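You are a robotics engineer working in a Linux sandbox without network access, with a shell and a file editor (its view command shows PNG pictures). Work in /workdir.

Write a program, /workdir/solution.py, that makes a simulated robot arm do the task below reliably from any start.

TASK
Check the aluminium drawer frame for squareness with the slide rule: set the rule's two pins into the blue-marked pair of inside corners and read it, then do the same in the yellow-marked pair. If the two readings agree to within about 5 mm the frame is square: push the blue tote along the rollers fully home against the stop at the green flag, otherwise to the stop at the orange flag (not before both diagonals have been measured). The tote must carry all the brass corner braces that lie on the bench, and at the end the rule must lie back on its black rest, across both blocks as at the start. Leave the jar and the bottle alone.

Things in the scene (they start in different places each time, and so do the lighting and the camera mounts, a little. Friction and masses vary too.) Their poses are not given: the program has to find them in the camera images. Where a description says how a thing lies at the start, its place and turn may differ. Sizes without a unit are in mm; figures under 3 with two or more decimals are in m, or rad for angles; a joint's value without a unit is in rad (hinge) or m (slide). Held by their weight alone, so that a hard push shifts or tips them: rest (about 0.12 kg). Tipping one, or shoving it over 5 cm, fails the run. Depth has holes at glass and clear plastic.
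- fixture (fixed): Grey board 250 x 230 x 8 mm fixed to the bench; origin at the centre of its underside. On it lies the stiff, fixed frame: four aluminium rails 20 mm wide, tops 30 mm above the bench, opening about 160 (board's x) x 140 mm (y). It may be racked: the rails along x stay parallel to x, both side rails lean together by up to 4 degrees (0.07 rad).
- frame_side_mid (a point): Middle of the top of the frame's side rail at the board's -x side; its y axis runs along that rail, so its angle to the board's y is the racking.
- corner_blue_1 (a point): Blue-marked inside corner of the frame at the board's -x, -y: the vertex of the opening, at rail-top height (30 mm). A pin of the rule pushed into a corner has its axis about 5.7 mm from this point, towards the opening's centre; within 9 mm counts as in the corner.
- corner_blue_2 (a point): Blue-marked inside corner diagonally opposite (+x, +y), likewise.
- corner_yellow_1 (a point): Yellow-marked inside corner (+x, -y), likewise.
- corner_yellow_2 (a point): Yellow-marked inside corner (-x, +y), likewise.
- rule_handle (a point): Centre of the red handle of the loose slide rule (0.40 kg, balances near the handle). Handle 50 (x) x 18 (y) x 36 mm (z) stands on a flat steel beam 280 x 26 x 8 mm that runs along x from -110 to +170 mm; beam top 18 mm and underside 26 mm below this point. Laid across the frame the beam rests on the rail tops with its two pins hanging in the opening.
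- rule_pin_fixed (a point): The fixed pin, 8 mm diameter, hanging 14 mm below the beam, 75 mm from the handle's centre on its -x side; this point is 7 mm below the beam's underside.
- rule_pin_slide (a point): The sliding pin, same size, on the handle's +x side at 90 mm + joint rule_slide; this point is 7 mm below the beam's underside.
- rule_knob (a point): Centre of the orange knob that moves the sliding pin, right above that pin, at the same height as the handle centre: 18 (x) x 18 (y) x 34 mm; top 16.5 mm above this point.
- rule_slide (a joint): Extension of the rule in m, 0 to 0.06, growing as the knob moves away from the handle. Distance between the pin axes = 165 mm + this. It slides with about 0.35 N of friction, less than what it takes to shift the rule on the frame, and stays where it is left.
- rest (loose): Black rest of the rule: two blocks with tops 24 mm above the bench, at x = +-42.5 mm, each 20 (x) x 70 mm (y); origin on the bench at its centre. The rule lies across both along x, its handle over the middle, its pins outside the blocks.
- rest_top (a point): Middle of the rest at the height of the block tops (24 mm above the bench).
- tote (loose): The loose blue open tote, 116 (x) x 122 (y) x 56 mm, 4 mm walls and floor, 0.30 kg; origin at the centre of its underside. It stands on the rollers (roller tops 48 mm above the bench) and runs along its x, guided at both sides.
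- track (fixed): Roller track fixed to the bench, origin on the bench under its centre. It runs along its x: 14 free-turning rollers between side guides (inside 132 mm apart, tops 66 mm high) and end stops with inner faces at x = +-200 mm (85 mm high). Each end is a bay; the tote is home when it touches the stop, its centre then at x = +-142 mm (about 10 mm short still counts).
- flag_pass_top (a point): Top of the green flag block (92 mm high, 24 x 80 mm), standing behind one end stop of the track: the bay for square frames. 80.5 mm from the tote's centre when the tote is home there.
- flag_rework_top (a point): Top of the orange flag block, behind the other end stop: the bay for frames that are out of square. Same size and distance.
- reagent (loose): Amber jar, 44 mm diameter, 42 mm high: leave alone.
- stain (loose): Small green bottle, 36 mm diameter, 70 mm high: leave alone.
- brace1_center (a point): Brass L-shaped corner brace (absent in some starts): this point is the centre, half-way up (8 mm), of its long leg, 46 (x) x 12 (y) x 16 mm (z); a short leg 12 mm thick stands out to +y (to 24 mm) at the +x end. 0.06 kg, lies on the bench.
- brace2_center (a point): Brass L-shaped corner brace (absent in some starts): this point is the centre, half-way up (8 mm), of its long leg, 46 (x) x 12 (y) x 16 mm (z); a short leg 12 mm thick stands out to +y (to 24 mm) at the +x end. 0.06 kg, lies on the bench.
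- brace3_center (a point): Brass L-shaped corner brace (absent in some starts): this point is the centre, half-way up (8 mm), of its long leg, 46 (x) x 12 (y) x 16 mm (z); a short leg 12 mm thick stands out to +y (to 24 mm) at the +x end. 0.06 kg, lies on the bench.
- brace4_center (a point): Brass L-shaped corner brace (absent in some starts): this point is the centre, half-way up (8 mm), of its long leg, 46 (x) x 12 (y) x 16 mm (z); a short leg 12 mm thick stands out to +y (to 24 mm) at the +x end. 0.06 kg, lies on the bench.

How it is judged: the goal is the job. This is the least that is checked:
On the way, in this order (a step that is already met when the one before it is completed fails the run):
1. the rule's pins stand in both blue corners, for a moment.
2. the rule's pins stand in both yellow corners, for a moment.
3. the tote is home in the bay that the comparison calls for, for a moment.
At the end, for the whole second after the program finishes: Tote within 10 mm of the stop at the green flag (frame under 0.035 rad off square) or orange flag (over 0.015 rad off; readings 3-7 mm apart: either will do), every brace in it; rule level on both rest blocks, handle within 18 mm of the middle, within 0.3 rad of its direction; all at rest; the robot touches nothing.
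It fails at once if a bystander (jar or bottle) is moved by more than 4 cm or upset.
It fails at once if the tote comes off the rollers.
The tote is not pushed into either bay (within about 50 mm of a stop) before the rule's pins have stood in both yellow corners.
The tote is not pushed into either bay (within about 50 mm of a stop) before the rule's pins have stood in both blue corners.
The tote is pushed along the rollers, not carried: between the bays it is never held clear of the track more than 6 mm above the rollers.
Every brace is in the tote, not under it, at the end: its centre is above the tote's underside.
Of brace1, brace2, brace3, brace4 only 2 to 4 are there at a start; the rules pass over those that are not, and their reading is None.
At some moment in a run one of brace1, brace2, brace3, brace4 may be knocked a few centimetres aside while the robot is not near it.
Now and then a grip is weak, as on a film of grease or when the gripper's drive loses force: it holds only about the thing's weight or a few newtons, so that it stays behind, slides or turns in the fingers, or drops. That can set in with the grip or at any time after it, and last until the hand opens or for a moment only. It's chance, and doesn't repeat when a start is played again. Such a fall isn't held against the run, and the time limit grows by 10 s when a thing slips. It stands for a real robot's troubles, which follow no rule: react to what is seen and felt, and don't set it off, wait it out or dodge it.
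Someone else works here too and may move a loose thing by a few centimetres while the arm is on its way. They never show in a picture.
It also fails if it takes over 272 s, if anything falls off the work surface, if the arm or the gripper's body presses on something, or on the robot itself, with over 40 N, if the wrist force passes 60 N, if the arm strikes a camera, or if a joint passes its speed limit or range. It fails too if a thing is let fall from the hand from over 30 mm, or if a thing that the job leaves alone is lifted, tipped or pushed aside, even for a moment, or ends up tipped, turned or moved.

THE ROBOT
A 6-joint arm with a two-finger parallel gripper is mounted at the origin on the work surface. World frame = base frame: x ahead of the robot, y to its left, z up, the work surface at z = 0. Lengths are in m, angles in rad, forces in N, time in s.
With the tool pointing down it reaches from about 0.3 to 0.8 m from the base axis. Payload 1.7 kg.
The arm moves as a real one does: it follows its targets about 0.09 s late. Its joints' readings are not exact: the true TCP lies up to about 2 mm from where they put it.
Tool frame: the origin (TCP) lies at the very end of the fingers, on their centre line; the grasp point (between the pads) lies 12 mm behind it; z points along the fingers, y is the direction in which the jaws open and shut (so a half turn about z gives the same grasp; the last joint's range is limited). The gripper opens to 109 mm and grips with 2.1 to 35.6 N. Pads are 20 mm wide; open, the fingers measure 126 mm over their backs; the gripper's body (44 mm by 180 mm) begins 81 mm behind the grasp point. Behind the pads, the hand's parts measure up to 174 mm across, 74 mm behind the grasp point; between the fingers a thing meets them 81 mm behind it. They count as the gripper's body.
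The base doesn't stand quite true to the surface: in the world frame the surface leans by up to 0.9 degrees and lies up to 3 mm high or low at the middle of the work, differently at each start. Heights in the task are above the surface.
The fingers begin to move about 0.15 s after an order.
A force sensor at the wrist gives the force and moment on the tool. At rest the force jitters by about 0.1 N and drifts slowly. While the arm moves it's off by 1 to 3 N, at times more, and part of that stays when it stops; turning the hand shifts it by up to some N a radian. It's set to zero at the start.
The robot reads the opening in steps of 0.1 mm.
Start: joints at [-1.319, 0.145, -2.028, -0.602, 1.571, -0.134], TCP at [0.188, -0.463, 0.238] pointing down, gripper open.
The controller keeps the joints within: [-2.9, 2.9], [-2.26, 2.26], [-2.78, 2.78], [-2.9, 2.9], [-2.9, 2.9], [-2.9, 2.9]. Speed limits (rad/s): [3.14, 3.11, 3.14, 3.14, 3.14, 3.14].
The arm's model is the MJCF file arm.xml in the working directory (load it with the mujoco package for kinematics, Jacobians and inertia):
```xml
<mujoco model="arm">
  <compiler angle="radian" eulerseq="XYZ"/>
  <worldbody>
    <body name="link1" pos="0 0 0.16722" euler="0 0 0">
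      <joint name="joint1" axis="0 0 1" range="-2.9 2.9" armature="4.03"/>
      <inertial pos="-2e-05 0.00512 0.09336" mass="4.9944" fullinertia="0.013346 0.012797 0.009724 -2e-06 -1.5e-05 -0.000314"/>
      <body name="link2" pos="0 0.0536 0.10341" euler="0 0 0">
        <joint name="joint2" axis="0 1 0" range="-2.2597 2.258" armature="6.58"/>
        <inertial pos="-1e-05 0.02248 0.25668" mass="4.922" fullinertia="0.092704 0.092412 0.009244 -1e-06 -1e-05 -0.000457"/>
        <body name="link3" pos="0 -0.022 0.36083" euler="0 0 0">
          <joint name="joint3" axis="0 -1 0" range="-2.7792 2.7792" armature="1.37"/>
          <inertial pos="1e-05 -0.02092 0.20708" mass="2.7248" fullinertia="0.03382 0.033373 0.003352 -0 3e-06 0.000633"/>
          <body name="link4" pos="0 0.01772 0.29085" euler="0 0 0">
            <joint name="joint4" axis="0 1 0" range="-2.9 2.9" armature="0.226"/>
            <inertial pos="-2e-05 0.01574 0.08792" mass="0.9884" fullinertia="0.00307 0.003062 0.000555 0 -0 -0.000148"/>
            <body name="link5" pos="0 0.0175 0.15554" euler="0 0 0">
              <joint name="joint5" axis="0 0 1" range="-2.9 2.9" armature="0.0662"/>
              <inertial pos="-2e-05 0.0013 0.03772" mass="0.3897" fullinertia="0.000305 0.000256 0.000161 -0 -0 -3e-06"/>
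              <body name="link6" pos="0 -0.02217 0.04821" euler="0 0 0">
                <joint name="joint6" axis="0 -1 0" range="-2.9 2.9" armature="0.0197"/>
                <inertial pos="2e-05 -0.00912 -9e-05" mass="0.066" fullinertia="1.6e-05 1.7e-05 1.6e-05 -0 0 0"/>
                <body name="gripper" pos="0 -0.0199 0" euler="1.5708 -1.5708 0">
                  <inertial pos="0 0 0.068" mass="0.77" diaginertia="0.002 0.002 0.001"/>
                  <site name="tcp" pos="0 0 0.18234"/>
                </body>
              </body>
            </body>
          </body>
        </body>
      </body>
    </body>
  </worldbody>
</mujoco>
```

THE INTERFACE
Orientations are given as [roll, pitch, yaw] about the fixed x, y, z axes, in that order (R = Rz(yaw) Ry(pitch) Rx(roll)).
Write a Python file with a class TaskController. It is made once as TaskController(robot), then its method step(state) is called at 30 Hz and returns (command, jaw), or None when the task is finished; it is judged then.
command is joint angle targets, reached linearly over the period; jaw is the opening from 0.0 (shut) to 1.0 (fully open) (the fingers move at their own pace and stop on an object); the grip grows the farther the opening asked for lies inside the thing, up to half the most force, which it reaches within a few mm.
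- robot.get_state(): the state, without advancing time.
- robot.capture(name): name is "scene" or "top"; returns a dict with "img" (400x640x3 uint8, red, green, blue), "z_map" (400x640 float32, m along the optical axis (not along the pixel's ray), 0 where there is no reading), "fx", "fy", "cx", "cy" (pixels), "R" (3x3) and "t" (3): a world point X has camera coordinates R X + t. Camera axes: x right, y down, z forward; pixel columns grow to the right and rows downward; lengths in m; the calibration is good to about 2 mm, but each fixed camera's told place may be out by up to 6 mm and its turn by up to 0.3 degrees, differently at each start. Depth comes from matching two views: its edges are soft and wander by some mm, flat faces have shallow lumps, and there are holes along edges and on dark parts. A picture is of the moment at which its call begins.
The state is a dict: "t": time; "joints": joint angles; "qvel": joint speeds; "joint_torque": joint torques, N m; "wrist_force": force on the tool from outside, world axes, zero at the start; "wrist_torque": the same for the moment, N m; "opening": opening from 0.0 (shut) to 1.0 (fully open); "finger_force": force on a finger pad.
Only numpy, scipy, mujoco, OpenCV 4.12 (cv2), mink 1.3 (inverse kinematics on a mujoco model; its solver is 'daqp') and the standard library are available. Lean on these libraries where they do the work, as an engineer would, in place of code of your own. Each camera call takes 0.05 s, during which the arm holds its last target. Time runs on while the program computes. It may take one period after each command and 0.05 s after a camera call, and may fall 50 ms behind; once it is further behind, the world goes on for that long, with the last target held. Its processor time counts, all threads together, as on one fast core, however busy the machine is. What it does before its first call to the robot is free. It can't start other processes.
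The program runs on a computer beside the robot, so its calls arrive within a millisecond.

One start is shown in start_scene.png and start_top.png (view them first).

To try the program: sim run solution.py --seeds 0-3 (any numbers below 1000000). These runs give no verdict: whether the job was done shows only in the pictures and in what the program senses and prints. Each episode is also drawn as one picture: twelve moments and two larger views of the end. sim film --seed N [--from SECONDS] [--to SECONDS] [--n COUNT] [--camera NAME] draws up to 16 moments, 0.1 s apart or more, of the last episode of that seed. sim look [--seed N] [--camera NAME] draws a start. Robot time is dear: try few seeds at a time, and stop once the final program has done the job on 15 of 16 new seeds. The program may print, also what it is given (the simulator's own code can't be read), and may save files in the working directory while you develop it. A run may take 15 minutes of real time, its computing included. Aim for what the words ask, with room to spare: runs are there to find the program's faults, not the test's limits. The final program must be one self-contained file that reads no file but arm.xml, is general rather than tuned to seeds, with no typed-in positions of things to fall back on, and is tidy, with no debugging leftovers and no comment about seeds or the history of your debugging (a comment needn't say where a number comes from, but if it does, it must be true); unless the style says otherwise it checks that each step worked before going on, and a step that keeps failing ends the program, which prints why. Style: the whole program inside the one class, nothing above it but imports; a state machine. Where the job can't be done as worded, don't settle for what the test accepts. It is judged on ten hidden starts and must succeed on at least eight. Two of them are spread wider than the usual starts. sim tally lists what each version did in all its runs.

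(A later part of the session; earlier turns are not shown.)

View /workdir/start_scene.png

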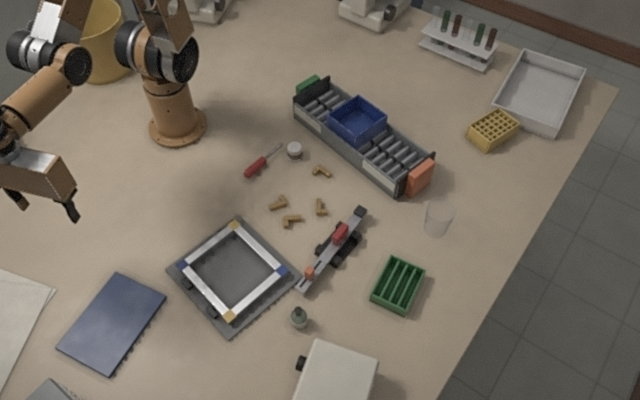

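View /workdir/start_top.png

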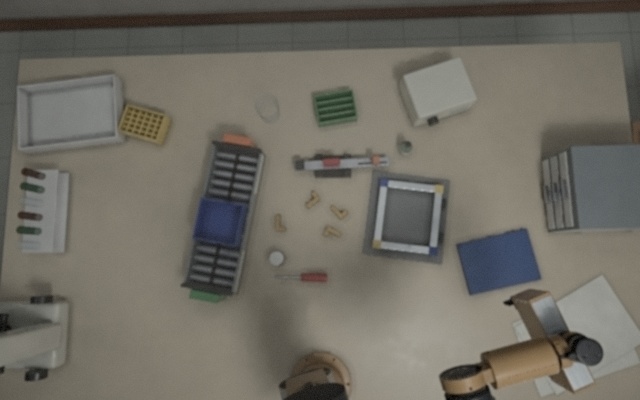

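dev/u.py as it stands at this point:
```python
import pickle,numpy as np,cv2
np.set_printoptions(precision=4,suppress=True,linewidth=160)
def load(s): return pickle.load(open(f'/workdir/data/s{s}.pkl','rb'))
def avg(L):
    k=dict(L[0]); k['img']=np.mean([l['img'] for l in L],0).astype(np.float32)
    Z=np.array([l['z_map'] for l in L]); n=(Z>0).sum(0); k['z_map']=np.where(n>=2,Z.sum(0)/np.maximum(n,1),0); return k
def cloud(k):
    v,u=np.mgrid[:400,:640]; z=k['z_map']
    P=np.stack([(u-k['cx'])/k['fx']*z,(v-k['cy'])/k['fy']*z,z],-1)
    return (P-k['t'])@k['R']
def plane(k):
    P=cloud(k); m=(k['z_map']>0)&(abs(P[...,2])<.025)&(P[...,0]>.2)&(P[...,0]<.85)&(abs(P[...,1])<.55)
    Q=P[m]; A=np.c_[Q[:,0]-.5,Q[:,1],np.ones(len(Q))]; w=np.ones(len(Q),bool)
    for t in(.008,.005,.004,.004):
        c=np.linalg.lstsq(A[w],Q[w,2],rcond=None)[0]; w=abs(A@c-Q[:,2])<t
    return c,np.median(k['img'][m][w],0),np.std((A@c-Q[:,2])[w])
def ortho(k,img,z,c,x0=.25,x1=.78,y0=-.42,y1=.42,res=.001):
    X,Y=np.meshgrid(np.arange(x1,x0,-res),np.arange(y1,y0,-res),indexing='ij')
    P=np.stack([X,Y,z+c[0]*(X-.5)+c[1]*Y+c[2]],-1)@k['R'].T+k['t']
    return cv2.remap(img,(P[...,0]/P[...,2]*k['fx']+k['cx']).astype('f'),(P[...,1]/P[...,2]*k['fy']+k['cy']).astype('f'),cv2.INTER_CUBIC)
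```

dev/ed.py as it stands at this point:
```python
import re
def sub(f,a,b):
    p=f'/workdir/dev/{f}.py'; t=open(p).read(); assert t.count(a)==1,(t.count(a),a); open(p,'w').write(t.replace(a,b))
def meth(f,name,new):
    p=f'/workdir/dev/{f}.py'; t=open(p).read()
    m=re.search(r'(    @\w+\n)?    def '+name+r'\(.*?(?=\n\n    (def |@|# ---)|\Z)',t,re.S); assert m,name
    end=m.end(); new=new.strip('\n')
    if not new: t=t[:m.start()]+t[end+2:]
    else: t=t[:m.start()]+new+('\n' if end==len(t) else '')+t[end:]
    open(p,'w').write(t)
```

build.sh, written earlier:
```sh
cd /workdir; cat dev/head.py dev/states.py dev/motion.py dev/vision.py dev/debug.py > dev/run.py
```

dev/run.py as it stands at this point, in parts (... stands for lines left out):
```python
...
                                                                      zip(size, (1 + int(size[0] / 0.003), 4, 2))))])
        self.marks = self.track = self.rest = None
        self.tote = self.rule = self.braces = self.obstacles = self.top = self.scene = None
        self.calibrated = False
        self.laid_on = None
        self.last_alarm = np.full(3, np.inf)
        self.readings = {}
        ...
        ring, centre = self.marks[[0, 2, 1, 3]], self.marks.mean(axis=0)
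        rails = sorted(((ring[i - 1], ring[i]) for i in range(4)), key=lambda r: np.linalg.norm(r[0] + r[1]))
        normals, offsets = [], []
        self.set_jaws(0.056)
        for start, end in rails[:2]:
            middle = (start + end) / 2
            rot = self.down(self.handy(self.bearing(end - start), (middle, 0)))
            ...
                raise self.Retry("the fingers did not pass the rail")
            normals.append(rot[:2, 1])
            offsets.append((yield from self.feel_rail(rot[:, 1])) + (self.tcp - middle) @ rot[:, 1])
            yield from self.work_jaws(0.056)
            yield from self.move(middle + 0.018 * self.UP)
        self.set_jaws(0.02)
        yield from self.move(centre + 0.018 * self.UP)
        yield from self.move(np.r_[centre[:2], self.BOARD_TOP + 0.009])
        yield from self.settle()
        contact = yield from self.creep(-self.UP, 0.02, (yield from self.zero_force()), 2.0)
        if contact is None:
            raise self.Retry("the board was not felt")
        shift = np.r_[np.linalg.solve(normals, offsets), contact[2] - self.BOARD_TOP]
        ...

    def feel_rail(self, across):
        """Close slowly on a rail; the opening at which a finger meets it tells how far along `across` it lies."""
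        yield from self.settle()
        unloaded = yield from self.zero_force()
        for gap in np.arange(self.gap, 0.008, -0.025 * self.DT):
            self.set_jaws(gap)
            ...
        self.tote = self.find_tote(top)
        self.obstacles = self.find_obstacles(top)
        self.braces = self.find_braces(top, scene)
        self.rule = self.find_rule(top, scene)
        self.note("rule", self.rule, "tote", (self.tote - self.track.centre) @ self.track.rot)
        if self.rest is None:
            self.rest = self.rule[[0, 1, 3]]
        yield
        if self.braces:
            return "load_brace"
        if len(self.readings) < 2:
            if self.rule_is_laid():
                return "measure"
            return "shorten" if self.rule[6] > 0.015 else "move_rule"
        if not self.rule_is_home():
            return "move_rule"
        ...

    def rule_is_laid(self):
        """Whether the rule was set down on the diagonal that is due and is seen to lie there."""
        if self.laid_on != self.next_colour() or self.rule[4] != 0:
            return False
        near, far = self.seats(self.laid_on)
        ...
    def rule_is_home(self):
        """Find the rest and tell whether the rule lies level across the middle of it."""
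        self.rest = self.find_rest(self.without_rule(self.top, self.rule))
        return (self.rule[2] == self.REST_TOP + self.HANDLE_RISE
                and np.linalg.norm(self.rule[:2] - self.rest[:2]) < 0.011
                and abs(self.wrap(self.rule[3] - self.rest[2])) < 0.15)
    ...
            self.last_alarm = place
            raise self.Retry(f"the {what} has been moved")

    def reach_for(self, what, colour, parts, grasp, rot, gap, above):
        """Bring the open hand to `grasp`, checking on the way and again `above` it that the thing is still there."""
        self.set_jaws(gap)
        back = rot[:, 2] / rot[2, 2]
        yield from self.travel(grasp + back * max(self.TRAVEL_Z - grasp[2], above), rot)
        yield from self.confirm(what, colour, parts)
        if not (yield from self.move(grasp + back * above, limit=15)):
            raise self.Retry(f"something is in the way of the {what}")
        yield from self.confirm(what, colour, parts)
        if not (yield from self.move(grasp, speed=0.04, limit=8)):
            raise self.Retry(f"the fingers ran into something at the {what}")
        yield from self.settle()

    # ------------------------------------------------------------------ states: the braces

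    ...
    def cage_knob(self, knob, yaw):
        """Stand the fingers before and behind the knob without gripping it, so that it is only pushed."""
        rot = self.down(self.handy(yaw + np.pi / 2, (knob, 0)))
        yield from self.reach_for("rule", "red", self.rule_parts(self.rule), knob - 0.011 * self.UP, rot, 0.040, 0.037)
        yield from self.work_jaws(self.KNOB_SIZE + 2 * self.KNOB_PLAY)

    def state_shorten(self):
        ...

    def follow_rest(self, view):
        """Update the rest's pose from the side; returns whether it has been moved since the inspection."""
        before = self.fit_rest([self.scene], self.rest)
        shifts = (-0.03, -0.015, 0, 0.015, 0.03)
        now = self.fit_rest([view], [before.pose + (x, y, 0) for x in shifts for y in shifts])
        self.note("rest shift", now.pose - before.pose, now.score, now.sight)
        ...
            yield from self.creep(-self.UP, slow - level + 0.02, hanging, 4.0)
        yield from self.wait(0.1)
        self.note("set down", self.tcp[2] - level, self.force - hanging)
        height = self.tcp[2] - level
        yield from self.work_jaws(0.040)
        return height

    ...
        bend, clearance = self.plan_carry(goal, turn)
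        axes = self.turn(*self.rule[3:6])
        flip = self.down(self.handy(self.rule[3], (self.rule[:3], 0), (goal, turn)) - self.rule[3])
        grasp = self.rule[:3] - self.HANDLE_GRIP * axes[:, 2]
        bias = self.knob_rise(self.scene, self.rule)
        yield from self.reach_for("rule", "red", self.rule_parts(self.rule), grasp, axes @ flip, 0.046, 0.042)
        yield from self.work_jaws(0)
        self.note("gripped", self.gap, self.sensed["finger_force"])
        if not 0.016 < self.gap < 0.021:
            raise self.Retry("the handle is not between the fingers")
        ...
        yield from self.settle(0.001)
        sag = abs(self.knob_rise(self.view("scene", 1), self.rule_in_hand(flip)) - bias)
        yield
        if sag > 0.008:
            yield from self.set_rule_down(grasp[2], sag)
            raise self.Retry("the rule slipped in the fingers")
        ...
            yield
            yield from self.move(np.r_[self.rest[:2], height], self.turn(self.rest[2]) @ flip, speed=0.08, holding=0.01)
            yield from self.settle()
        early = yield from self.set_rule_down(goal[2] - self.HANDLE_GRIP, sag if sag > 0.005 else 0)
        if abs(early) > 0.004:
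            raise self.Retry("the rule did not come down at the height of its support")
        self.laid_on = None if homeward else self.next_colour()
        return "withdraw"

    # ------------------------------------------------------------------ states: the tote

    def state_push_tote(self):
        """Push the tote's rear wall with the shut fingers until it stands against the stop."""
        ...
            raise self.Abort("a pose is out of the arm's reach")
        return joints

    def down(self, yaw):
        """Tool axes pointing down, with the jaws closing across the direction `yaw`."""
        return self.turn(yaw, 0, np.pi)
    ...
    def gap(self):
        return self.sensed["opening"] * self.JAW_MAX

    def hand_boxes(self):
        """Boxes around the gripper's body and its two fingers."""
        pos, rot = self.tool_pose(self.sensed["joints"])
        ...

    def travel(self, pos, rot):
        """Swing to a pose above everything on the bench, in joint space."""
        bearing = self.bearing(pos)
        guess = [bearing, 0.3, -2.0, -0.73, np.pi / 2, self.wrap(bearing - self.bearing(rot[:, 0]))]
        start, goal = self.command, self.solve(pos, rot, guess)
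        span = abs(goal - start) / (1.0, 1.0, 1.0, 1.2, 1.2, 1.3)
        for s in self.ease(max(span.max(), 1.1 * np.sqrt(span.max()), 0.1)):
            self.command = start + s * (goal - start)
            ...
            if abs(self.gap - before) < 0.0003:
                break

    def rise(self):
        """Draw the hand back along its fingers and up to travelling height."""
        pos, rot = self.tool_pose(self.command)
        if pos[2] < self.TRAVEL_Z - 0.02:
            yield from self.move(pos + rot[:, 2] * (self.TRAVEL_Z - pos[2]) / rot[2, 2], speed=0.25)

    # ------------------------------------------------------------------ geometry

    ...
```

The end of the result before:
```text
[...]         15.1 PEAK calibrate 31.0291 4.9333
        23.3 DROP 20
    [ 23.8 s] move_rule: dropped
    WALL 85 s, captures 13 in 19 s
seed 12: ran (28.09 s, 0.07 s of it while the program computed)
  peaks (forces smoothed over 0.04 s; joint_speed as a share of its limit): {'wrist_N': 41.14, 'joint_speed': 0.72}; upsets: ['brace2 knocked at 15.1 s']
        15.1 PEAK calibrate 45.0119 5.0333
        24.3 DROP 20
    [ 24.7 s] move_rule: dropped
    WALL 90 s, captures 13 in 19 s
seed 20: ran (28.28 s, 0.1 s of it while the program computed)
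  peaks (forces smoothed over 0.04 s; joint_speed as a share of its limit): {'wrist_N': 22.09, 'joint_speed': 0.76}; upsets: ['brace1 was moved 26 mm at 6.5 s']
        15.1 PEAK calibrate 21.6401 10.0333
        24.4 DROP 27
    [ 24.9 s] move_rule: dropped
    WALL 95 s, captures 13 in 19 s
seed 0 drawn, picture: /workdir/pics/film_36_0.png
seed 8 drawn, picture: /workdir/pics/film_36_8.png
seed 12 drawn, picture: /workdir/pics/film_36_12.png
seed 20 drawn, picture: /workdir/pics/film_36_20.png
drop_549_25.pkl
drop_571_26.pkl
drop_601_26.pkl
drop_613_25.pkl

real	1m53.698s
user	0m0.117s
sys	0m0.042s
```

```bash
cd /workdir; cat > dev/showdrop.py <<'E'
import sys,glob; sys.path.insert(0,'dev')
from u import *
rows=[]
for f in sorted(glob.glob(sys.argv[1]))[-8:]:
    d=pickle.load(open(f,'rb')); r=[]
    for n in('top','scene'):
        v=d[n]; cam=v.cam; l=(np.array([.56,-.15,.03])-cam.eye)@cam.rot.T; u=(l[:2]/l[2]*cam.focal+cam.centre).astype(int)-75
        w=np.s_[u[1]:u[1]+150,u[0]:u[0]+150]
        im=v.rgb+(v.grey-cv2.GaussianBlur(v.grey,(0,0),1.9))[...,None]
        r.append(cv2.resize(np.clip(im[w][...,::-1]*150,0,255).astype(np.uint8),None,fx=3,fy=3,interpolation=cv2.INTER_CUBIC))
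        r.append(cv2.resize(cv2.applyColorMap(np.clip(np.nan_to_num(v.height[w])/.07*255,0,255).astype(np.uint8),cv2.COLORMAP_TURBO),None,fx=3,fy=3))
    rows.append(np.hstack(r))
cv2.imwrite('pics/a.png',np.vstack(rows))
E
python dev/showdrop.py 'data/drop*'
```

View /workdir/pics/a.png

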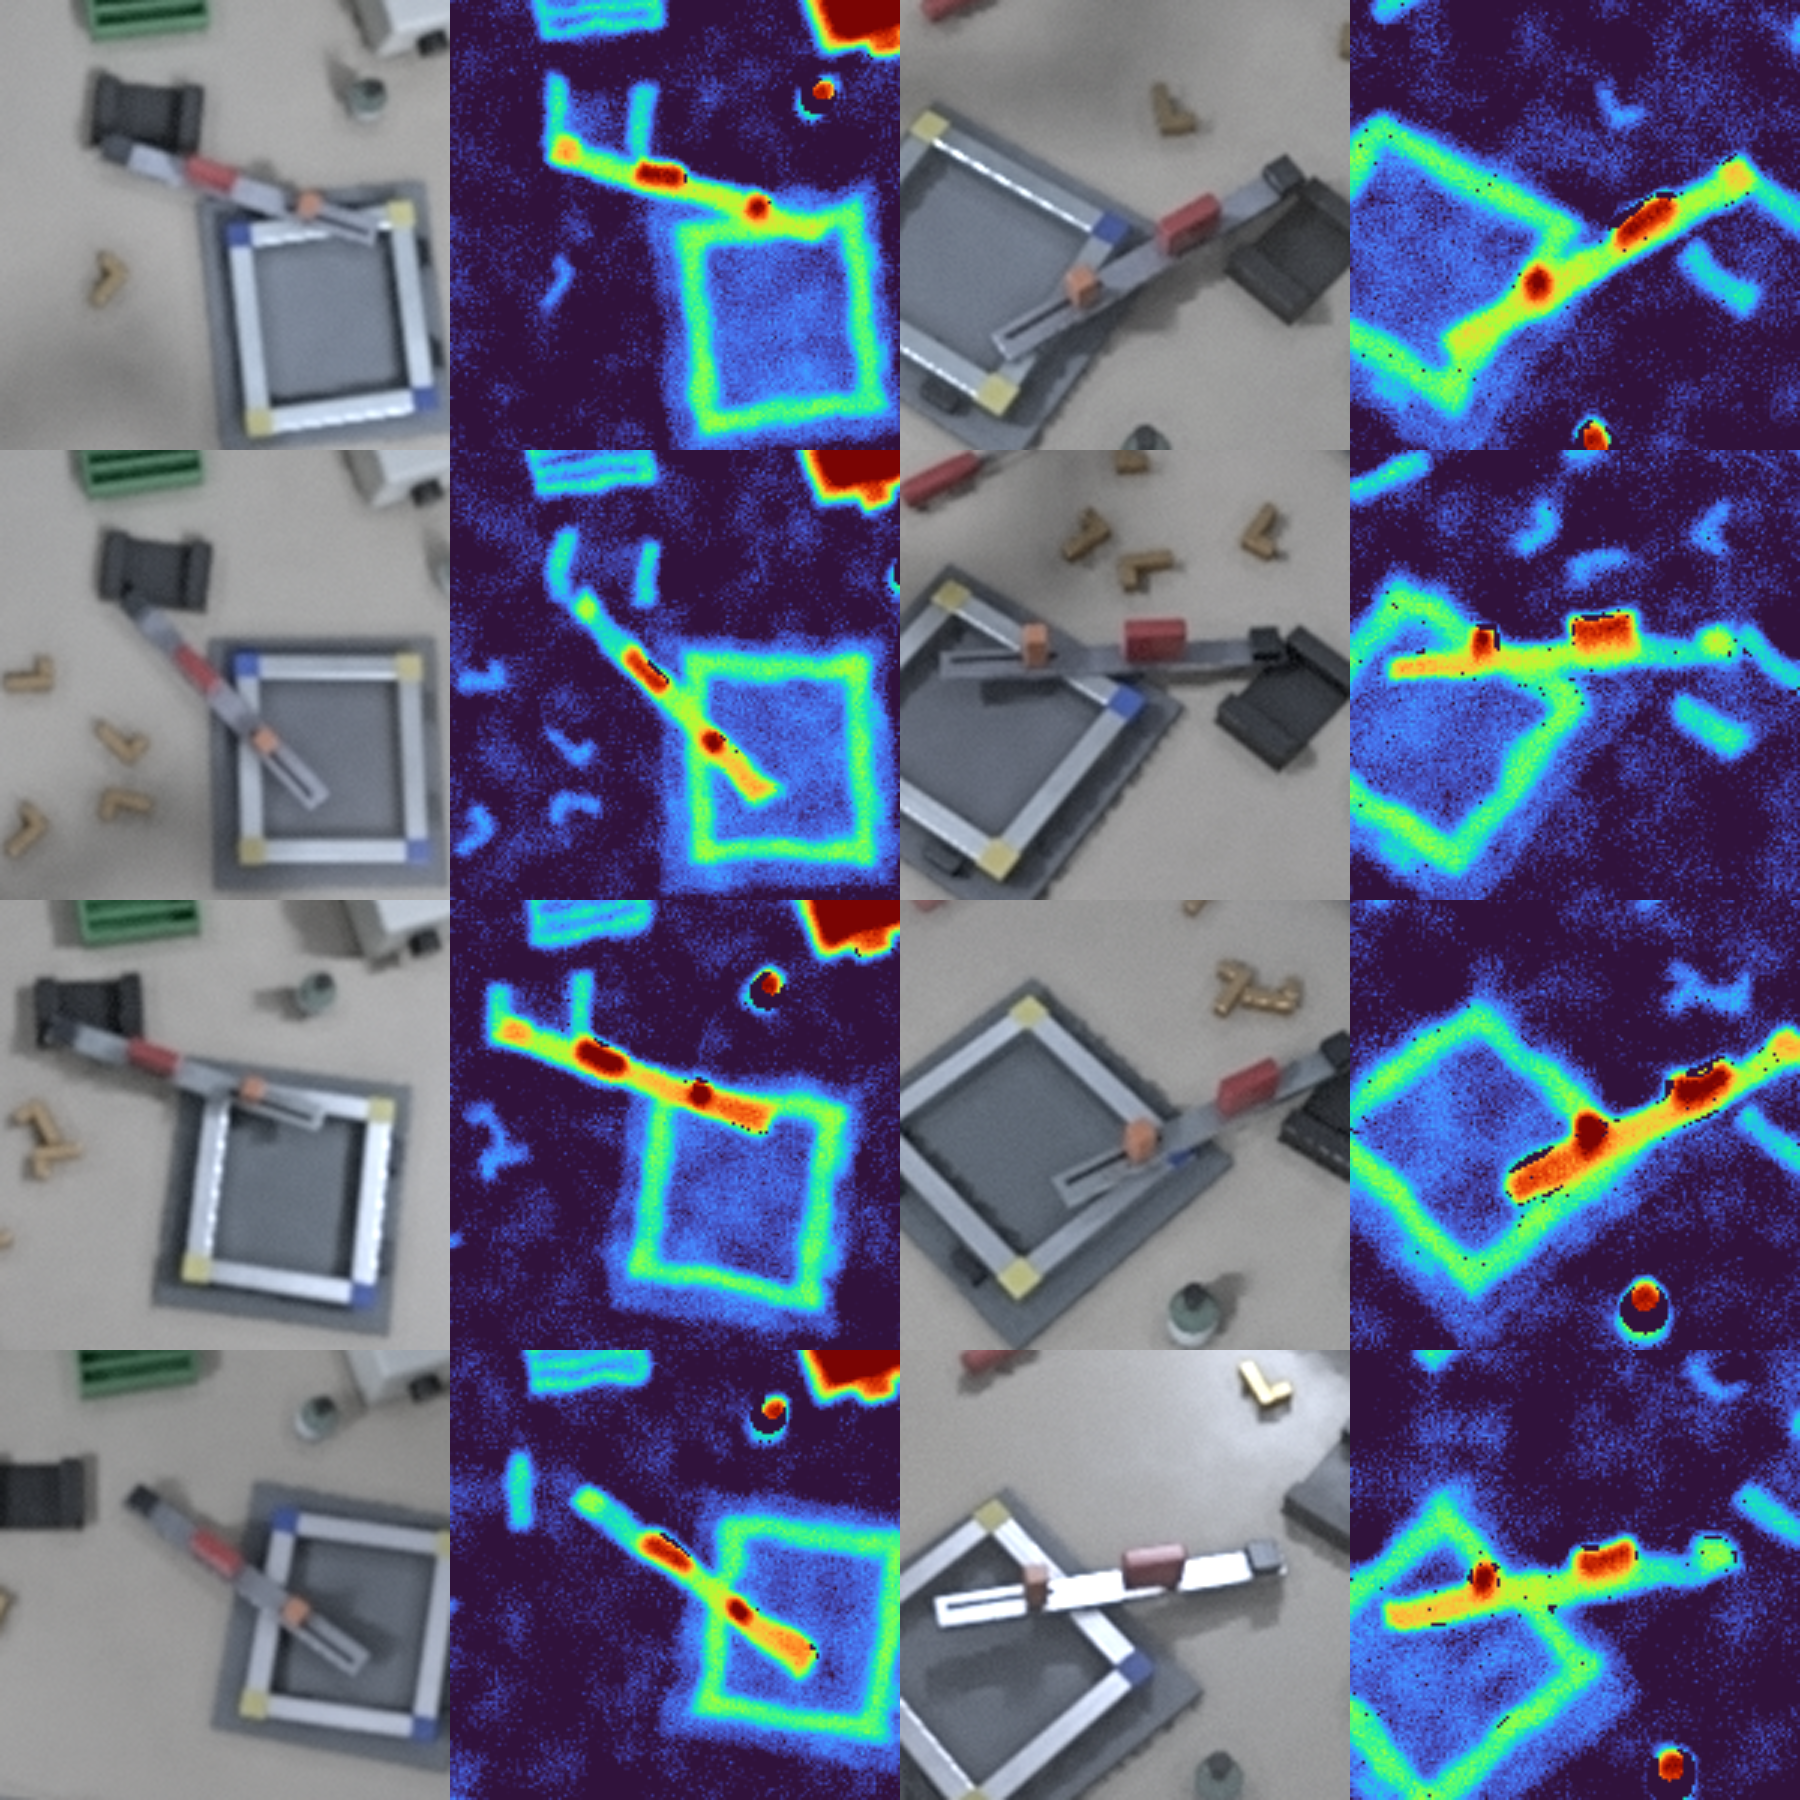

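```bash
cd /workdir; python - <<'E'
import sys; sys.path.insert(0,'dev')
from ed import *
meth('vision','find_rule','''
    def rule_roll(self, views, pose):
        """The roll at which the beam best agrees with the depth pictures."""
        beam = np.array([(x, y, -0.022) for x in np.linspace(-0.08, 0.16, 49) for y in (-0.009, 0, 0.009)
                         if abs(x) > 0.03 and abs(x - self.KNOB_X - pose[6]) > 0.015])

        def conflict(roll):
            pts = beam @ self.turn(pose[3], pose[4], roll).T + pose[:3]
            total = 2 * np.clip(-pts[:, 2], 0, 0.02).mean()
            for view in views:
                cols, rows = self.project(view.cam, pts).round().astype(int).T
                seen = view.pts[rows.clip(0, view.pts.shape[0] - 1), cols.clip(0, view.pts.shape[1] - 1)]
                beyond = np.linalg.norm(seen - view.cam.eye, axis=1) - np.linalg.norm(pts - view.cam.eye, axis=1)
                total += np.nan_to_num(np.minimum(abs(beyond + 0.003), 0.02), nan=0.005).mean()
            return total

        rolls = np.radians(np.arange(-120, 121, 10))
        self.note("rolls", np.array([conflict(r) * 1e3 for r in rolls]).round(0).astype(int))
        return min(rolls, key=conflict)

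    def find_rule(self, top, scene):
        """Pose of the rule, wherever and however it lies, and the height of the support if it lies flat on one."""
        reddish = self.blobs(top, (top.red > 0.08) & (top.height < 0.125), 8)
        handles = [b for b in reddish if 0.001 < b.area < 0.0045 and b.rgb[2] > b.rgb[1]]
        knobs = [b for b in reddish if b.area < 0.0018]
        fits = []
        for handle, knob in itertools.product(handles, knobs):
            span = knob.at - handle.at
            length = np.linalg.norm(span)
            if self.KNOB_X - 0.012 < length < self.KNOB_X + 0.072:
                guesses = [[*handle.at, self.bearing(span), 0, roll, length - self.KNOB_X] for roll in (0, np.pi / 2)]
                fits.append(self.fit_rule([top, scene], guesses, "xyztpe"))
        if not fits or max(f.score for f in fits) < 0.6:
            raise self.Retry("the rule is not in sight")
        pose = max(fits, key=lambda f: f.score).pose
        if self.rest is None:
            # At first the rule lies on its rest, which shows how far off its height is seen under this light.
            self.rest, self.height_bias = pose[[0, 1, 3]], pose[2] - self.REST_TOP - self.HANDLE_RISE
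        pose[2] -= self.height_bias
        self.note("rule raw", pose, max(f.score for f in fits))
        roll = self.rule_roll([top, scene], pose)
        if abs(roll) > 0.6:
            pose[5] = roll
            pose = self.fit_rule([top, scene], pose, "xyztpe").pose
            pose[2] -= self.height_bias / 2
            pose[5] = self.rule_roll([top, scene], pose)
            return pose, None
        pose[5] = 0
        for place, reach, support in ((self.rest, 0.035, self.REST_TOP), (self.marks.mean(axis=0), 0.05, self.RAIL_TOP)):
            if (np.linalg.norm(pose[:2] - place[:2]) < reach and abs(pose[4]) < 0.06
                    and abs(pose[2] - self.HANDLE_RISE - support) < 0.006):
                # With the height known, the top camera alone is the sharper.
                pose[[2, 4]] = support + self.HANDLE_RISE, 0
                return self.fit_rule([top], pose, "xyte").pose, support
        return self.fit_rule([top], pose, "xyte").pose, None
''')
sub('head',"        self.calibrated = False\n","        self.rule_support, self.height_bias = None, 0.0\n        self.calibrated = False\n")
sub('states',"self.rule = self.find_rule(top, scene)","self.rule, self.rule_support = self.find_rule(top, scene)")
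sub('states','''        if self.rest is None:
            self.rest = self.rule[[0, 1, 3]]
''','')
sub('states','self.note("rule", self.rule,','self.note("rule", self.rule, self.rule_support,')
sub('states','''        if len(self.readings) < 2:
''','''        if abs(self.rule[5]) > 0.5:
            return "right_rule"
        if len(self.readings) < 2:
''')
sub('states','"shorten" if self.rule[6] > 0.015 else','"shorten" if self.rule[6] > 0.015 else')
sub('states','self.rule[4] != 0','self.rule_support != self.RAIL_TOP')
sub('states','self.rule[2] == self.REST_TOP + self.HANDLE_RISE','self.rule_support == self.REST_TOP')
sub('states','''        back = rot[:, 2] / rot[2, 2]
        yield from self.travel(grasp + back * max(self.TRAVEL_Z - grasp[2], above), rot)
''','''        yield from self.travel(grasp + max(self.TRAVEL_Z - grasp[2], above) * self.UP, rot)
''')
sub('states','grasp + back * above','grasp + above * self.UP')
sub('states','grasp, rot, gap, above):','grasp, rot, gap, above, doubt=0.0):')
sub('states','''        """Bring the open hand to `grasp`, checking on the way and again `above` it that the thing is still there."""''','''        """Bring the open hand to `grasp`, checking on the way and again `above` it that the thing is still there.

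        The last `doubt` of the way is felt out slowly."""''')
sub('states','''        if not (yield from self.move(grasp, speed=0.04, limit=8)):
            raise self.Retry(f"the fingers ran into something at the {what}")
        yield from self.settle()
''','''        if not (yield from self.move(grasp + doubt * self.UP, speed=0.04, limit=8)):
            raise self.Retry(f"the fingers ran into something at the {what}")
        if doubt:
            yield from self.settle()
            if (yield from self.creep(-self.UP, doubt, (yield from self.zero_force()), 2.5)) is not None:
                yield from self.move(self.target + 0.002 * self.UP)
        yield from self.settle()
''')
meth('motion','rise','''
    def rise(self):
        """Lift the hand to travelling height."""
        if self.target[2] < self.TRAVEL_Z - 0.02:
            yield from self.move(np.r_[self.target[:2], self.TRAVEL_Z], speed=0.25)
''')
sub('motion','''        bearing = self.bearing(pos)
        guess = [bearing, 0.3, -2.0, -0.73, np.pi / 2, self.wrap(bearing - self.bearing(rot[:, 0]))]
        start, goal = self.command, self.solve(pos, rot, guess)
''','''        start, goal = self.command, self.posture(pos, rot)
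''')
sub('motion','''    def down(self, yaw):''','''    def posture(self, pos, rot):
        """Joint angles for a TCP pose, with the elbow up and the wrist pointing outwards."""
        bearing = self.bearing(pos)
        return self.solve(pos, rot, [bearing, 0.3, -2.0, -0.73, np.pi / 2, self.wrap(bearing - self.bearing(rot[:, 0]))])

    def down(self, yaw):''')
sub('motion','''    def hand_boxes(self):''','''    def headroom(self, pos, rot):
        """The least room that wrist and gripper body have over what stands below them in a pose; -1 if out of reach."""
        try:
            self.posture(pos, rot)
        except self.Abort:
            return -1.0
        wrist = (self.data.body("link4").xpos - self.bench_origin) @ self.bench_rot + self.WORK_CENTRE
        body = np.array([(x, y, -0.09) for x in (-0.022, 0.022) for y in np.linspace(-0.09, 0.09, 7)]) @ rot.T + pos
        return min(at[2] - size - self.obstacles[np.linalg.norm(self.obstacles[:, :2] - at[:2], axis=1) < size + 0.02, 2]
                   .max(initial=0) for at, size in [(wrist, 0.06)] + [(at, 0.0) for at in body])

    def hand_boxes(self):''')
sub('states','''        self.set_jaws(0.056)
        for start''','''        self.set_jaws(0.054)
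        for start''')
sub('states','yield from self.work_jaws(0.056)','yield from self.work_jaws(0.054)')
sub('states','''        yield from self.settle()
        unloaded = yield from self.zero_force()
        for gap in np.arange(self.gap, 0.008, -0.025 * self.DT):''','''        self.set_jaws(0.044)
        yield from self.settle()
        unloaded = yield from self.zero_force()
        for gap in np.arange(0.044, 0.012, -0.012 * self.DT):''')
sub('states','''        grasp = self.rule[:3] - self.HANDLE_GRIP * axes[:, 2]
        bias = self.knob_rise(self.scene, self.rule)
        yield from self.reach_for("rule", "red", self.rule_parts(self.rule), grasp, axes @ flip, 0.046, 0.042)
''','''        grasp = self.rule[:3] - self.HANDLE_GRIP * axes[:, 2]
        doubt = 0.0 if self.rule_support else 0.007
        bias = self.knob_rise(self.scene, self.rule)
        yield from self.reach_for("rule", "red", self.rule_parts(self.rule), grasp, axes @ flip, 0.046, 0.044, doubt)
''')
sub('states','if sag > 0.008:','if sag > 0.008 + doubt:')
sub('states','''sag if sag > 0.005 else 0)
        if abs(early) > 0.004:''','''doubt + sag * (sag > 0.005))
        if abs(early) > 0.004 + doubt / 2:''')
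sub('states','''        yield from self.reach_for("rule", "red", self.rule_parts(self.rule), knob - 0.011 * self.UP, rot, 0.040, 0.037)
''','''        yield from self.reach_for("rule", "red", self.rule_parts(self.rule), knob - 0.011 * self.UP, rot, 0.040, 0.039,
                                  0.0 if self.rule_support else 0.005)
''')
sub('states','''    # ------------------------------------------------------------------ states: the tote
''','''    def state_right_rule(self):
        """Take a fallen rule by the ends of its handle with the hand leaning, and stand it on the frame."""
        yaw, pitch, roll = self.rule[3:6]
        grasp, swing, plans = self.rule[:3] + 0.002 * self.UP, roll - np.sign(roll) * 0.15, []
        for colour, share, side in itertools.product(("blue", "yellow"), (0.25, 0.35, 0.5, 0.6), (-1, 1)):
            goal, goal_yaw = self.diagonal_goal(colour)
            flip = self.down(side * np.pi / 2)
            take, stand, put = (self.turn(*angles) @ flip for angles in (
                (yaw, pitch, share * swing), (yaw, 0, (share - 1) * swing), (goal_yaw, 0, (share - 1) * swing)))
            turn = self.wrap(goal_yaw - yaw)
            last_joint = self.wrap(self.bearing(grasp) - yaw - side * np.pi / 2)
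            strain = max(abs(last_joint), abs(last_joint + self.bearing(goal) - self.bearing(grasp) - turn))
            room = min(self.headroom(grasp, take), self.headroom(grasp + 0.07 * self.UP, stand), self.headroom(goal, put))
            plans.append((min(room, 0.03) - 0.002 * abs(turn) - 0.01 * abs(share - 0.5) - (strain > 2.4),
                          goal, turn, take, stand, put))
        rating, goal, turn, take, stand, put = max(plans, key=lambda plan: plan[0])
        self.note("right", rating, turn, take[:, 2], put[:, 2])
        if rating < 0:
            raise self.Abort("the fallen rule lies where the hand cannot take it")
        bend, clearance = self.plan_carry(goal, turn)
        yield from self.reach_for("rule", "red", self.rule_parts(self.rule), grasp, take, 0.078, 0.04, 0.007)
        yield from self.work_jaws(0)
        self.note("gripped", self.gap)
        if not 0.047 < self.gap < 0.054:
            raise self.Retry("the handle is not between the fingers")
        height = max(clearance + 0.058, grasp[2] + 0.045)
        yield from self.move(np.r_[grasp[:2], height], speed=0.06, holding=0.03)
        yield from self.move(np.r_[grasp[:2], height], stand, speed=0.12, holding=0.03)
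        yield from self.move(np.r_[goal[:2], height], put, 0.12, None, 0.03, bend)
        yield from self.settle()
        yield from self.set_rule_down(goal[2], 0.012)
        return "withdraw"

    # ------------------------------------------------------------------ states: the tote
''')
sub('states','''        height = self.tcp[2] - level
        yield from self.work_jaws(0.040)''','''        height = self.tcp[2] - level
        yield from self.work_jaws(self.gap + 0.022)''')
sub('states','''        before = self.fit_rest([self.scene], self.rest)
''','''        self.dump("rest", before=self.scene, now=view, rest=self.rest)
        before = self.fit_rest([self.scene], self.rest)
''')
E
cat > dev/x3.py <<'E'

    def find_braces(self,*a): return []
    toppled=0
    def plan_carry_(self): pass
    _mr=state_move_rule
    def state_move_rule(self):
        if self.toppled:
            r=yield from self._mr(); return r
        self.toppled=1
        k={616:0,613:0,601:1,549:2,571:3}.get(int(self.marks[0,0]*1e3),0)
        yaw=self.rule[3]; g=self.rule[:3]-.014*self.UP
        yield from self.reach_for("rule","red",self.rule_parts(self.rule),g,self.down(yaw),.046,.044)
        yield from self.work_jaws(0)
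        yield from self.move(g+.05*self.UP)
        c=self.marks.mean(0)
        if k==0: p,y,r=np.r_[.55,.02,.036],-1.9,.55
        if k==1: p,y,r=np.r_[c[0]+.01,c[1]+.02,.068],-1.8,-.6
        if k==2: p,y,r=np.r_[.60,-.02,.05],-2.2,-.55
        if k==3: p,y,r=np.r_[.56,-.01,.045],-2.9,.55
        yield from self.move(np.r_[p[:2],.09],self.turn(y,0,r)@self.down(0))
        yield from self.move(p,speed=.03,limit=5)
        yield from self.work_jaws(.109)
        yield from self.wait(.5)
        return 'withdraw'
    _insp=state_inspect
    def state_inspect(self):
        try: r=yield from self._insp()
        finally:
            if self.toppled: self.dump('top',top=self.top,scene=self.scene,marks=self.marks,rest=self.rest,bias=self.height_bias)
        return 'done' if r=='measure' or self.sensed['t']>75 else r
E
sh dev/build.sh; cat dev/run.py dev/x3.py > dev/exp.py; time sim run dev/exp.py --seeds 0,8,12,20 > dev/o2.txt; grep -v -e ' part ' -e '-> withdraw' -e '-> inspect' -e marks dev/o2.txt | cut -c1-170;  python dev/showdrop.py 'data/top_*_3?.pkl'
```

View /workdir/pics/a.png

```text
seed 0: ran (60.14 s, 1.31 s of it while the program computed)
  peaks (forces smoothed over 0.04 s; joint_speed as a share of its limit): {'wrist_N': 29.66, 'joint_speed': 1.03}; upsets: ['brace1 knocked at 47.9 s']
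  printed:
         0.0 -> calibrate
         5.4 rail 0.0214 7.5259 3.4924
        11.3 rail 0.0210 -2.6459 1.2970
        15.4 shift [-0.0006  0.0009  0.004 ]
        15.4 PEAK calibrate 29.3535 5.5667
        17.9 rule raw [ 0.6524  0.0384  0.05   -1.5232  0.0111  0.      0.0014] 0.9810
        17.9 rolls [40 39 40 39 39 38 36 31 26 22 18 14  9 13 18 22 26 30 37 39 40 40 40 40 40]
        17.9 rule [ 0.6519  0.0387  0.05   -1.5238  0.      0.      0.0017] 0.0240 tote [-0.0127  0.0008  0.    ]
        18.2 -> move_rule
        29.8 rule raw [ 0.5137  0.0321  0.0204 -1.9042  0.0434  1.5708  0.001 ] 0.9707
        29.8 rolls [40 39 37 34 30 26 22 19 18 18 20 22 24 27 27 26 22 18 15 13 14 14 19 24 30]
        29.8 rolls [40 39 37 33 29 24 21 18 16 16 19 22 25 27 28 27 25 20 16 13 14 16 19 24 29]
        29.8 rule [ 0.5111  0.0329  0.018  -1.9064  0.0134  1.2217  0.0015] None tote [-0.0126  0.0008  0.    ]
        30.3 -> right_rule
        30.3 right 0.0286 -0.6971 [ 0.4859 -0.1572 -0.8597] [-0.2617  0.4384 -0.8598]
        30.3 carry [0. 0. 0.] 0.0450 0.0000
        36.4 gripped 0.0491
        42.4 set down 0.0160 [-0.2764 -1.5777  7.2108]
        45.1 rule raw [ 0.5166 -0.25    0.0672 -2.5821  0.0461  0.      0.0014] 0.9897
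        45.1 rolls [40 40 40 40 40 40 38 37 31 27 22 18 14 14 17 22 26 31 36 39 40 40 40 40 40]
        45.1 rule [ 0.5163 -0.2484  0.0672 -2.5875  0.0461  0.      0.0013] None tote [-0.0127  0.0008  0.    ]
        45.4 -> move_rule
        45.4 carry [0. 0. 0.] 0.0450 0.0000
        45.4 knob rise [-0.0079] 0.9545 1.0000 0.0709 0.0000
        51.0 gripped 0.0180 17.6025
        51.8 knob rise [-0.0045] 0.9640 0.9698 0.0180 17.7278
        53.0 knob rise [-0.005] 0.9659 0.9265 0.0180 17.7277
        56.1 set down 0.0024 [-0.8397  0.4947  4.7665]
        58.5 rule raw [ 0.5247 -0.2628  0.0587 -2.6172  0.0072  0.      0.0016] 0.9887
        58.5 rolls [40 40 40 40 40 39 37 32 27 22 17 12 10 13 18 23 28 33 38 39 40 40 40 40 40]
        58.5 rule [ 0.5245 -0.2616  0.056  -2.5865  0.      0.      0.0018] 0.0300 tote [-0.0127  0.0008  0.    ]
        58.8 laid [[ 0.0104 -0.002   0.026 ] [ 0.1771  0.0009  0.026 ]]
        58.8 -> done
    WALL 215 s, captures 24 in 34 s
seed 8: ran (58.87 s, 1.07 s of it while the program computed)
  peaks (forces smoothed over 0.04 s; joint_speed as a share of its limit): {'wrist_N': 16.28, 'joint_speed': 0.77}; upsets: ['brace2 was moved 16 mm at 6.9 s', 'brace3 k
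  printed:
         0.0 -> calibrate
         5.2 rail 0.0241 2.4788 1.1030
        10.4 rail 0.0282 -3.0910 1.3965
        15.5 shift [-0.0028  0.0039 -0.0002]
        17.9 rule raw [ 0.6673 -0.0702  0.05   -1.7009  0.0116  0.      0.009 ] 0.9841
        17.9 rolls [40 40 40 40 39 39 37 33 28 24 19 13  9 12 17 22 26 31 37 39 40 40 40 40 40]
        17.9 rule [ 0.669  -0.0699  0.05   -1.7194  0.      0.      0.0092] 0.0240 tote [-0.0109 -0.0032  0.    ]
        18.3 -> move_rule
        29.3 rule raw [ 0.5565  0.0128  0.019  -2.1836 -0.0102  1.5708  0.0082] 0.9825
        29.3 rolls [40 39 38 35 31 27 22 19 20 19 20 22 25 26 25 23 20 17 13 10 11 12 16 21 27]
        29.3 rolls [40 40 38 36 32 29 24 20 18 18 17 20 22 25 26 25 22 19 17 15 14 16 22 25 30]
        29.3 rule [ 0.5539  0.0145  0.0196 -2.1718 -0.0261  1.3963  0.0083] None tote [-0.0108 -0.0031  0.    ]
        29.7 -> right_rule
        29.7 right 0.0298 -0.1182 [ 0.4693 -0.3475 -0.8118] [-0.439   0.3845 -0.8121]
        29.7 carry [0. 0. 0.] 0.0450 0.0000
        35.9 gripped 0.0497
        44.1 set down 0.0066 [0.4044 0.3758 4.9907]
        46.8 rule raw [ 0.484  -0.2414  0.0547 -2.2751 -0.0199  0.      0.0091] 0.9866
        46.8 rolls [40 40 40 40 40 39 36 31 26 21 16 11 10 14 19 24 28 34 38 39 40 40 40 40 40]
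        46.8 rule [ 0.4849 -0.241   0.056  -2.284   0.      0.      0.0092] 0.0300 tote [-0.0109 -0.0032  0.    ]
        47.2 -> move_rule
        47.2 carry [0. 0. 0.] 0.0450 0.0000
        47.2 knob rise [-0.0003] 0.9428 1.0000 0.0717 0.0000
        51.2 gripped 0.0179 17.7944
        51.9 knob rise [0.0023] 0.9303 1.0000 0.0179 17.7932
        52.6 knob rise [0.0015] 0.9280 1.0000 0.0179 17.7928
        54.7 set down -0.0000 [-0.9692  0.3805  5.6453]
        57.3 rule raw [ 0.4819 -0.2402  0.0555 -2.293   0.0041  0.      0.0095] 0.9863
        57.3 rolls [40 40 40 40 40 39 35 29 24 20 14  9  8 13 18 23 28 33 38 39 40 40 40 40 40]
        57.3 rule [ 0.4821 -0.2399  0.056  -2.2962  0.      0.      0.0089] 0.0300 tote [-0.0109 -0.0032  0.    ]
        57.6 laid [[ 0.0103  0.0007  0.026 ] [ 0.1842 -0.0004  0.026 ]]
        57.6 -> done
    WALL 196 s, captures 24 in 32 s
seed 12: ran (47.79 s, 0.47 s of it while the program computed)
  peaks (forces smoothed over 0.04 s; joint_speed as a share of its limit): {'wrist_N': 30.57, 'joint_speed': 0.76}; upsets: ['brace2 knocked at 15.1 s']
  printed:
         0.0 -> calibrate
         5.3 rail 0.0239 9.0753 4.3495
        11.1 rail 0.0206 -3.7443 1.8546
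        16.1 shift [-0.002   0.0007  0.0013]
        16.1 PEAK calibrate 32.6251 5.4333
        18.5 rule raw [ 0.6736 -0.0202  0.05   -1.5771  0.0175  0.      0.0117] 0.9756
        18.5 rolls [40 40 40 40 39 38 36 31 27 23 18 14 10 11 17 21 25 29 35 39 40 40 40 40 40]
        18.5 rule [ 0.6752 -0.0191  0.05   -1.5828  0.      0.      0.0118] 0.0240 tote [-0.0175  0.0023  0.    ]
        18.8 -> move_rule
        30.1 rule raw [ 0.5072 -0.1842  0.0588 -1.7909 -0.0701  0.      0.0118] 0.9866
        30.1 rolls [40 40 40 40 39 38 35 32 26 23 18 13 10 15 18 24 27 32 38 39 40 40 40 40 40]
        30.1 rule [ 0.5077 -0.1834  0.0588 -1.789  -0.0701  0.      0.0129] None tote [-0.0176  0.0023  0.    ]
        30.4 -> move_rule
        30.4 carry [0. 0. 0.] 0.0450 0.0000
        30.4 knob rise [0.0026] 0.9851 1.0000 0.1090 0.0000
        36.3 gripped 0.0180 17.7308
        36.9 knob rise [0.0051] 0.9835 1.0000 0.0180 17.7293
        38.4 knob rise [0.0082] 0.9197 1.0000 0.0180 17.7288
        43.8 set down -0.0027 [-0.3464  0.3697  5.4717]
        46.2 rule raw [ 0.5129 -0.2001  0.0549 -2.5497 -0.0465  0.      0.0123] 0.9800
        46.2 rolls [40 40 40 39 39 38 35 31 26 22 18 15 17 19 23 27 32 36 39 39 40 40 40 40 40]
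        46.2 rule [ 0.5133 -0.1999  0.056  -2.5687  0.      0.      0.0116] 0.0300 tote [-0.0175  0.0023  0.    ]
        46.5 laid [[ 0.0111 -0.0006  0.026 ] [ 0.1877 -0.001   0.026 ]]
        46.5 -> done
    WALL 149 s, captures 19 in 26 s
seed 20: ran (26.07 s, 0.16 s of it while the program computed)
  peaks (forces smoothed over 0.04 s; joint_speed as a share of its limit): {'wrist_N': 20.56, 'joint_speed': 0.75}; upsets: ['brace1 was moved 26 mm at 7.0 s']
  printed:
         0.0 -> calibrate
         5.5 rail 0.0210 4.5903 2.1962
        10.5 rail 0.0314 -4.3294 2.1338
        15.6 shift [-0.0006  0.0058 -0.    ]
        15.6 PEAK calibrate 20.6701 5.6667
        18.0 rule raw [ 0.6691 -0.0866  0.05   -1.5674 -0.0194  0.      0.0042] 0.9912
        18.0 rolls [40 40 40 40 39 39 37 32 28 23 19 14 12 15 19 22 28 33 36 39 39 39 39 40 39]
        18.0 rule [ 0.6703 -0.0862  0.05   -1.5892  0.      0.      0.0037] 0.0240 tote [ 0.0123 -0.0017  0.    ]
        18.3 -> move_rule
    [ 24.8 s] giving up: a pose is out of the arm's reach
    WALL 73 s, captures 9 in 12 s
seed 0 drawn, picture: /workdir/pics/film_40_0.png
seed 8 drawn, picture: /workdir/pics/film_40_8.png
seed 12 drawn, picture: /workdir/pics/film_40_12.png
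seed 20 drawn, picture: /workdir/pics/film_40_20.png
4 run

real	3m51.346s
user	0m0.089s
sys	0m0.033s
```

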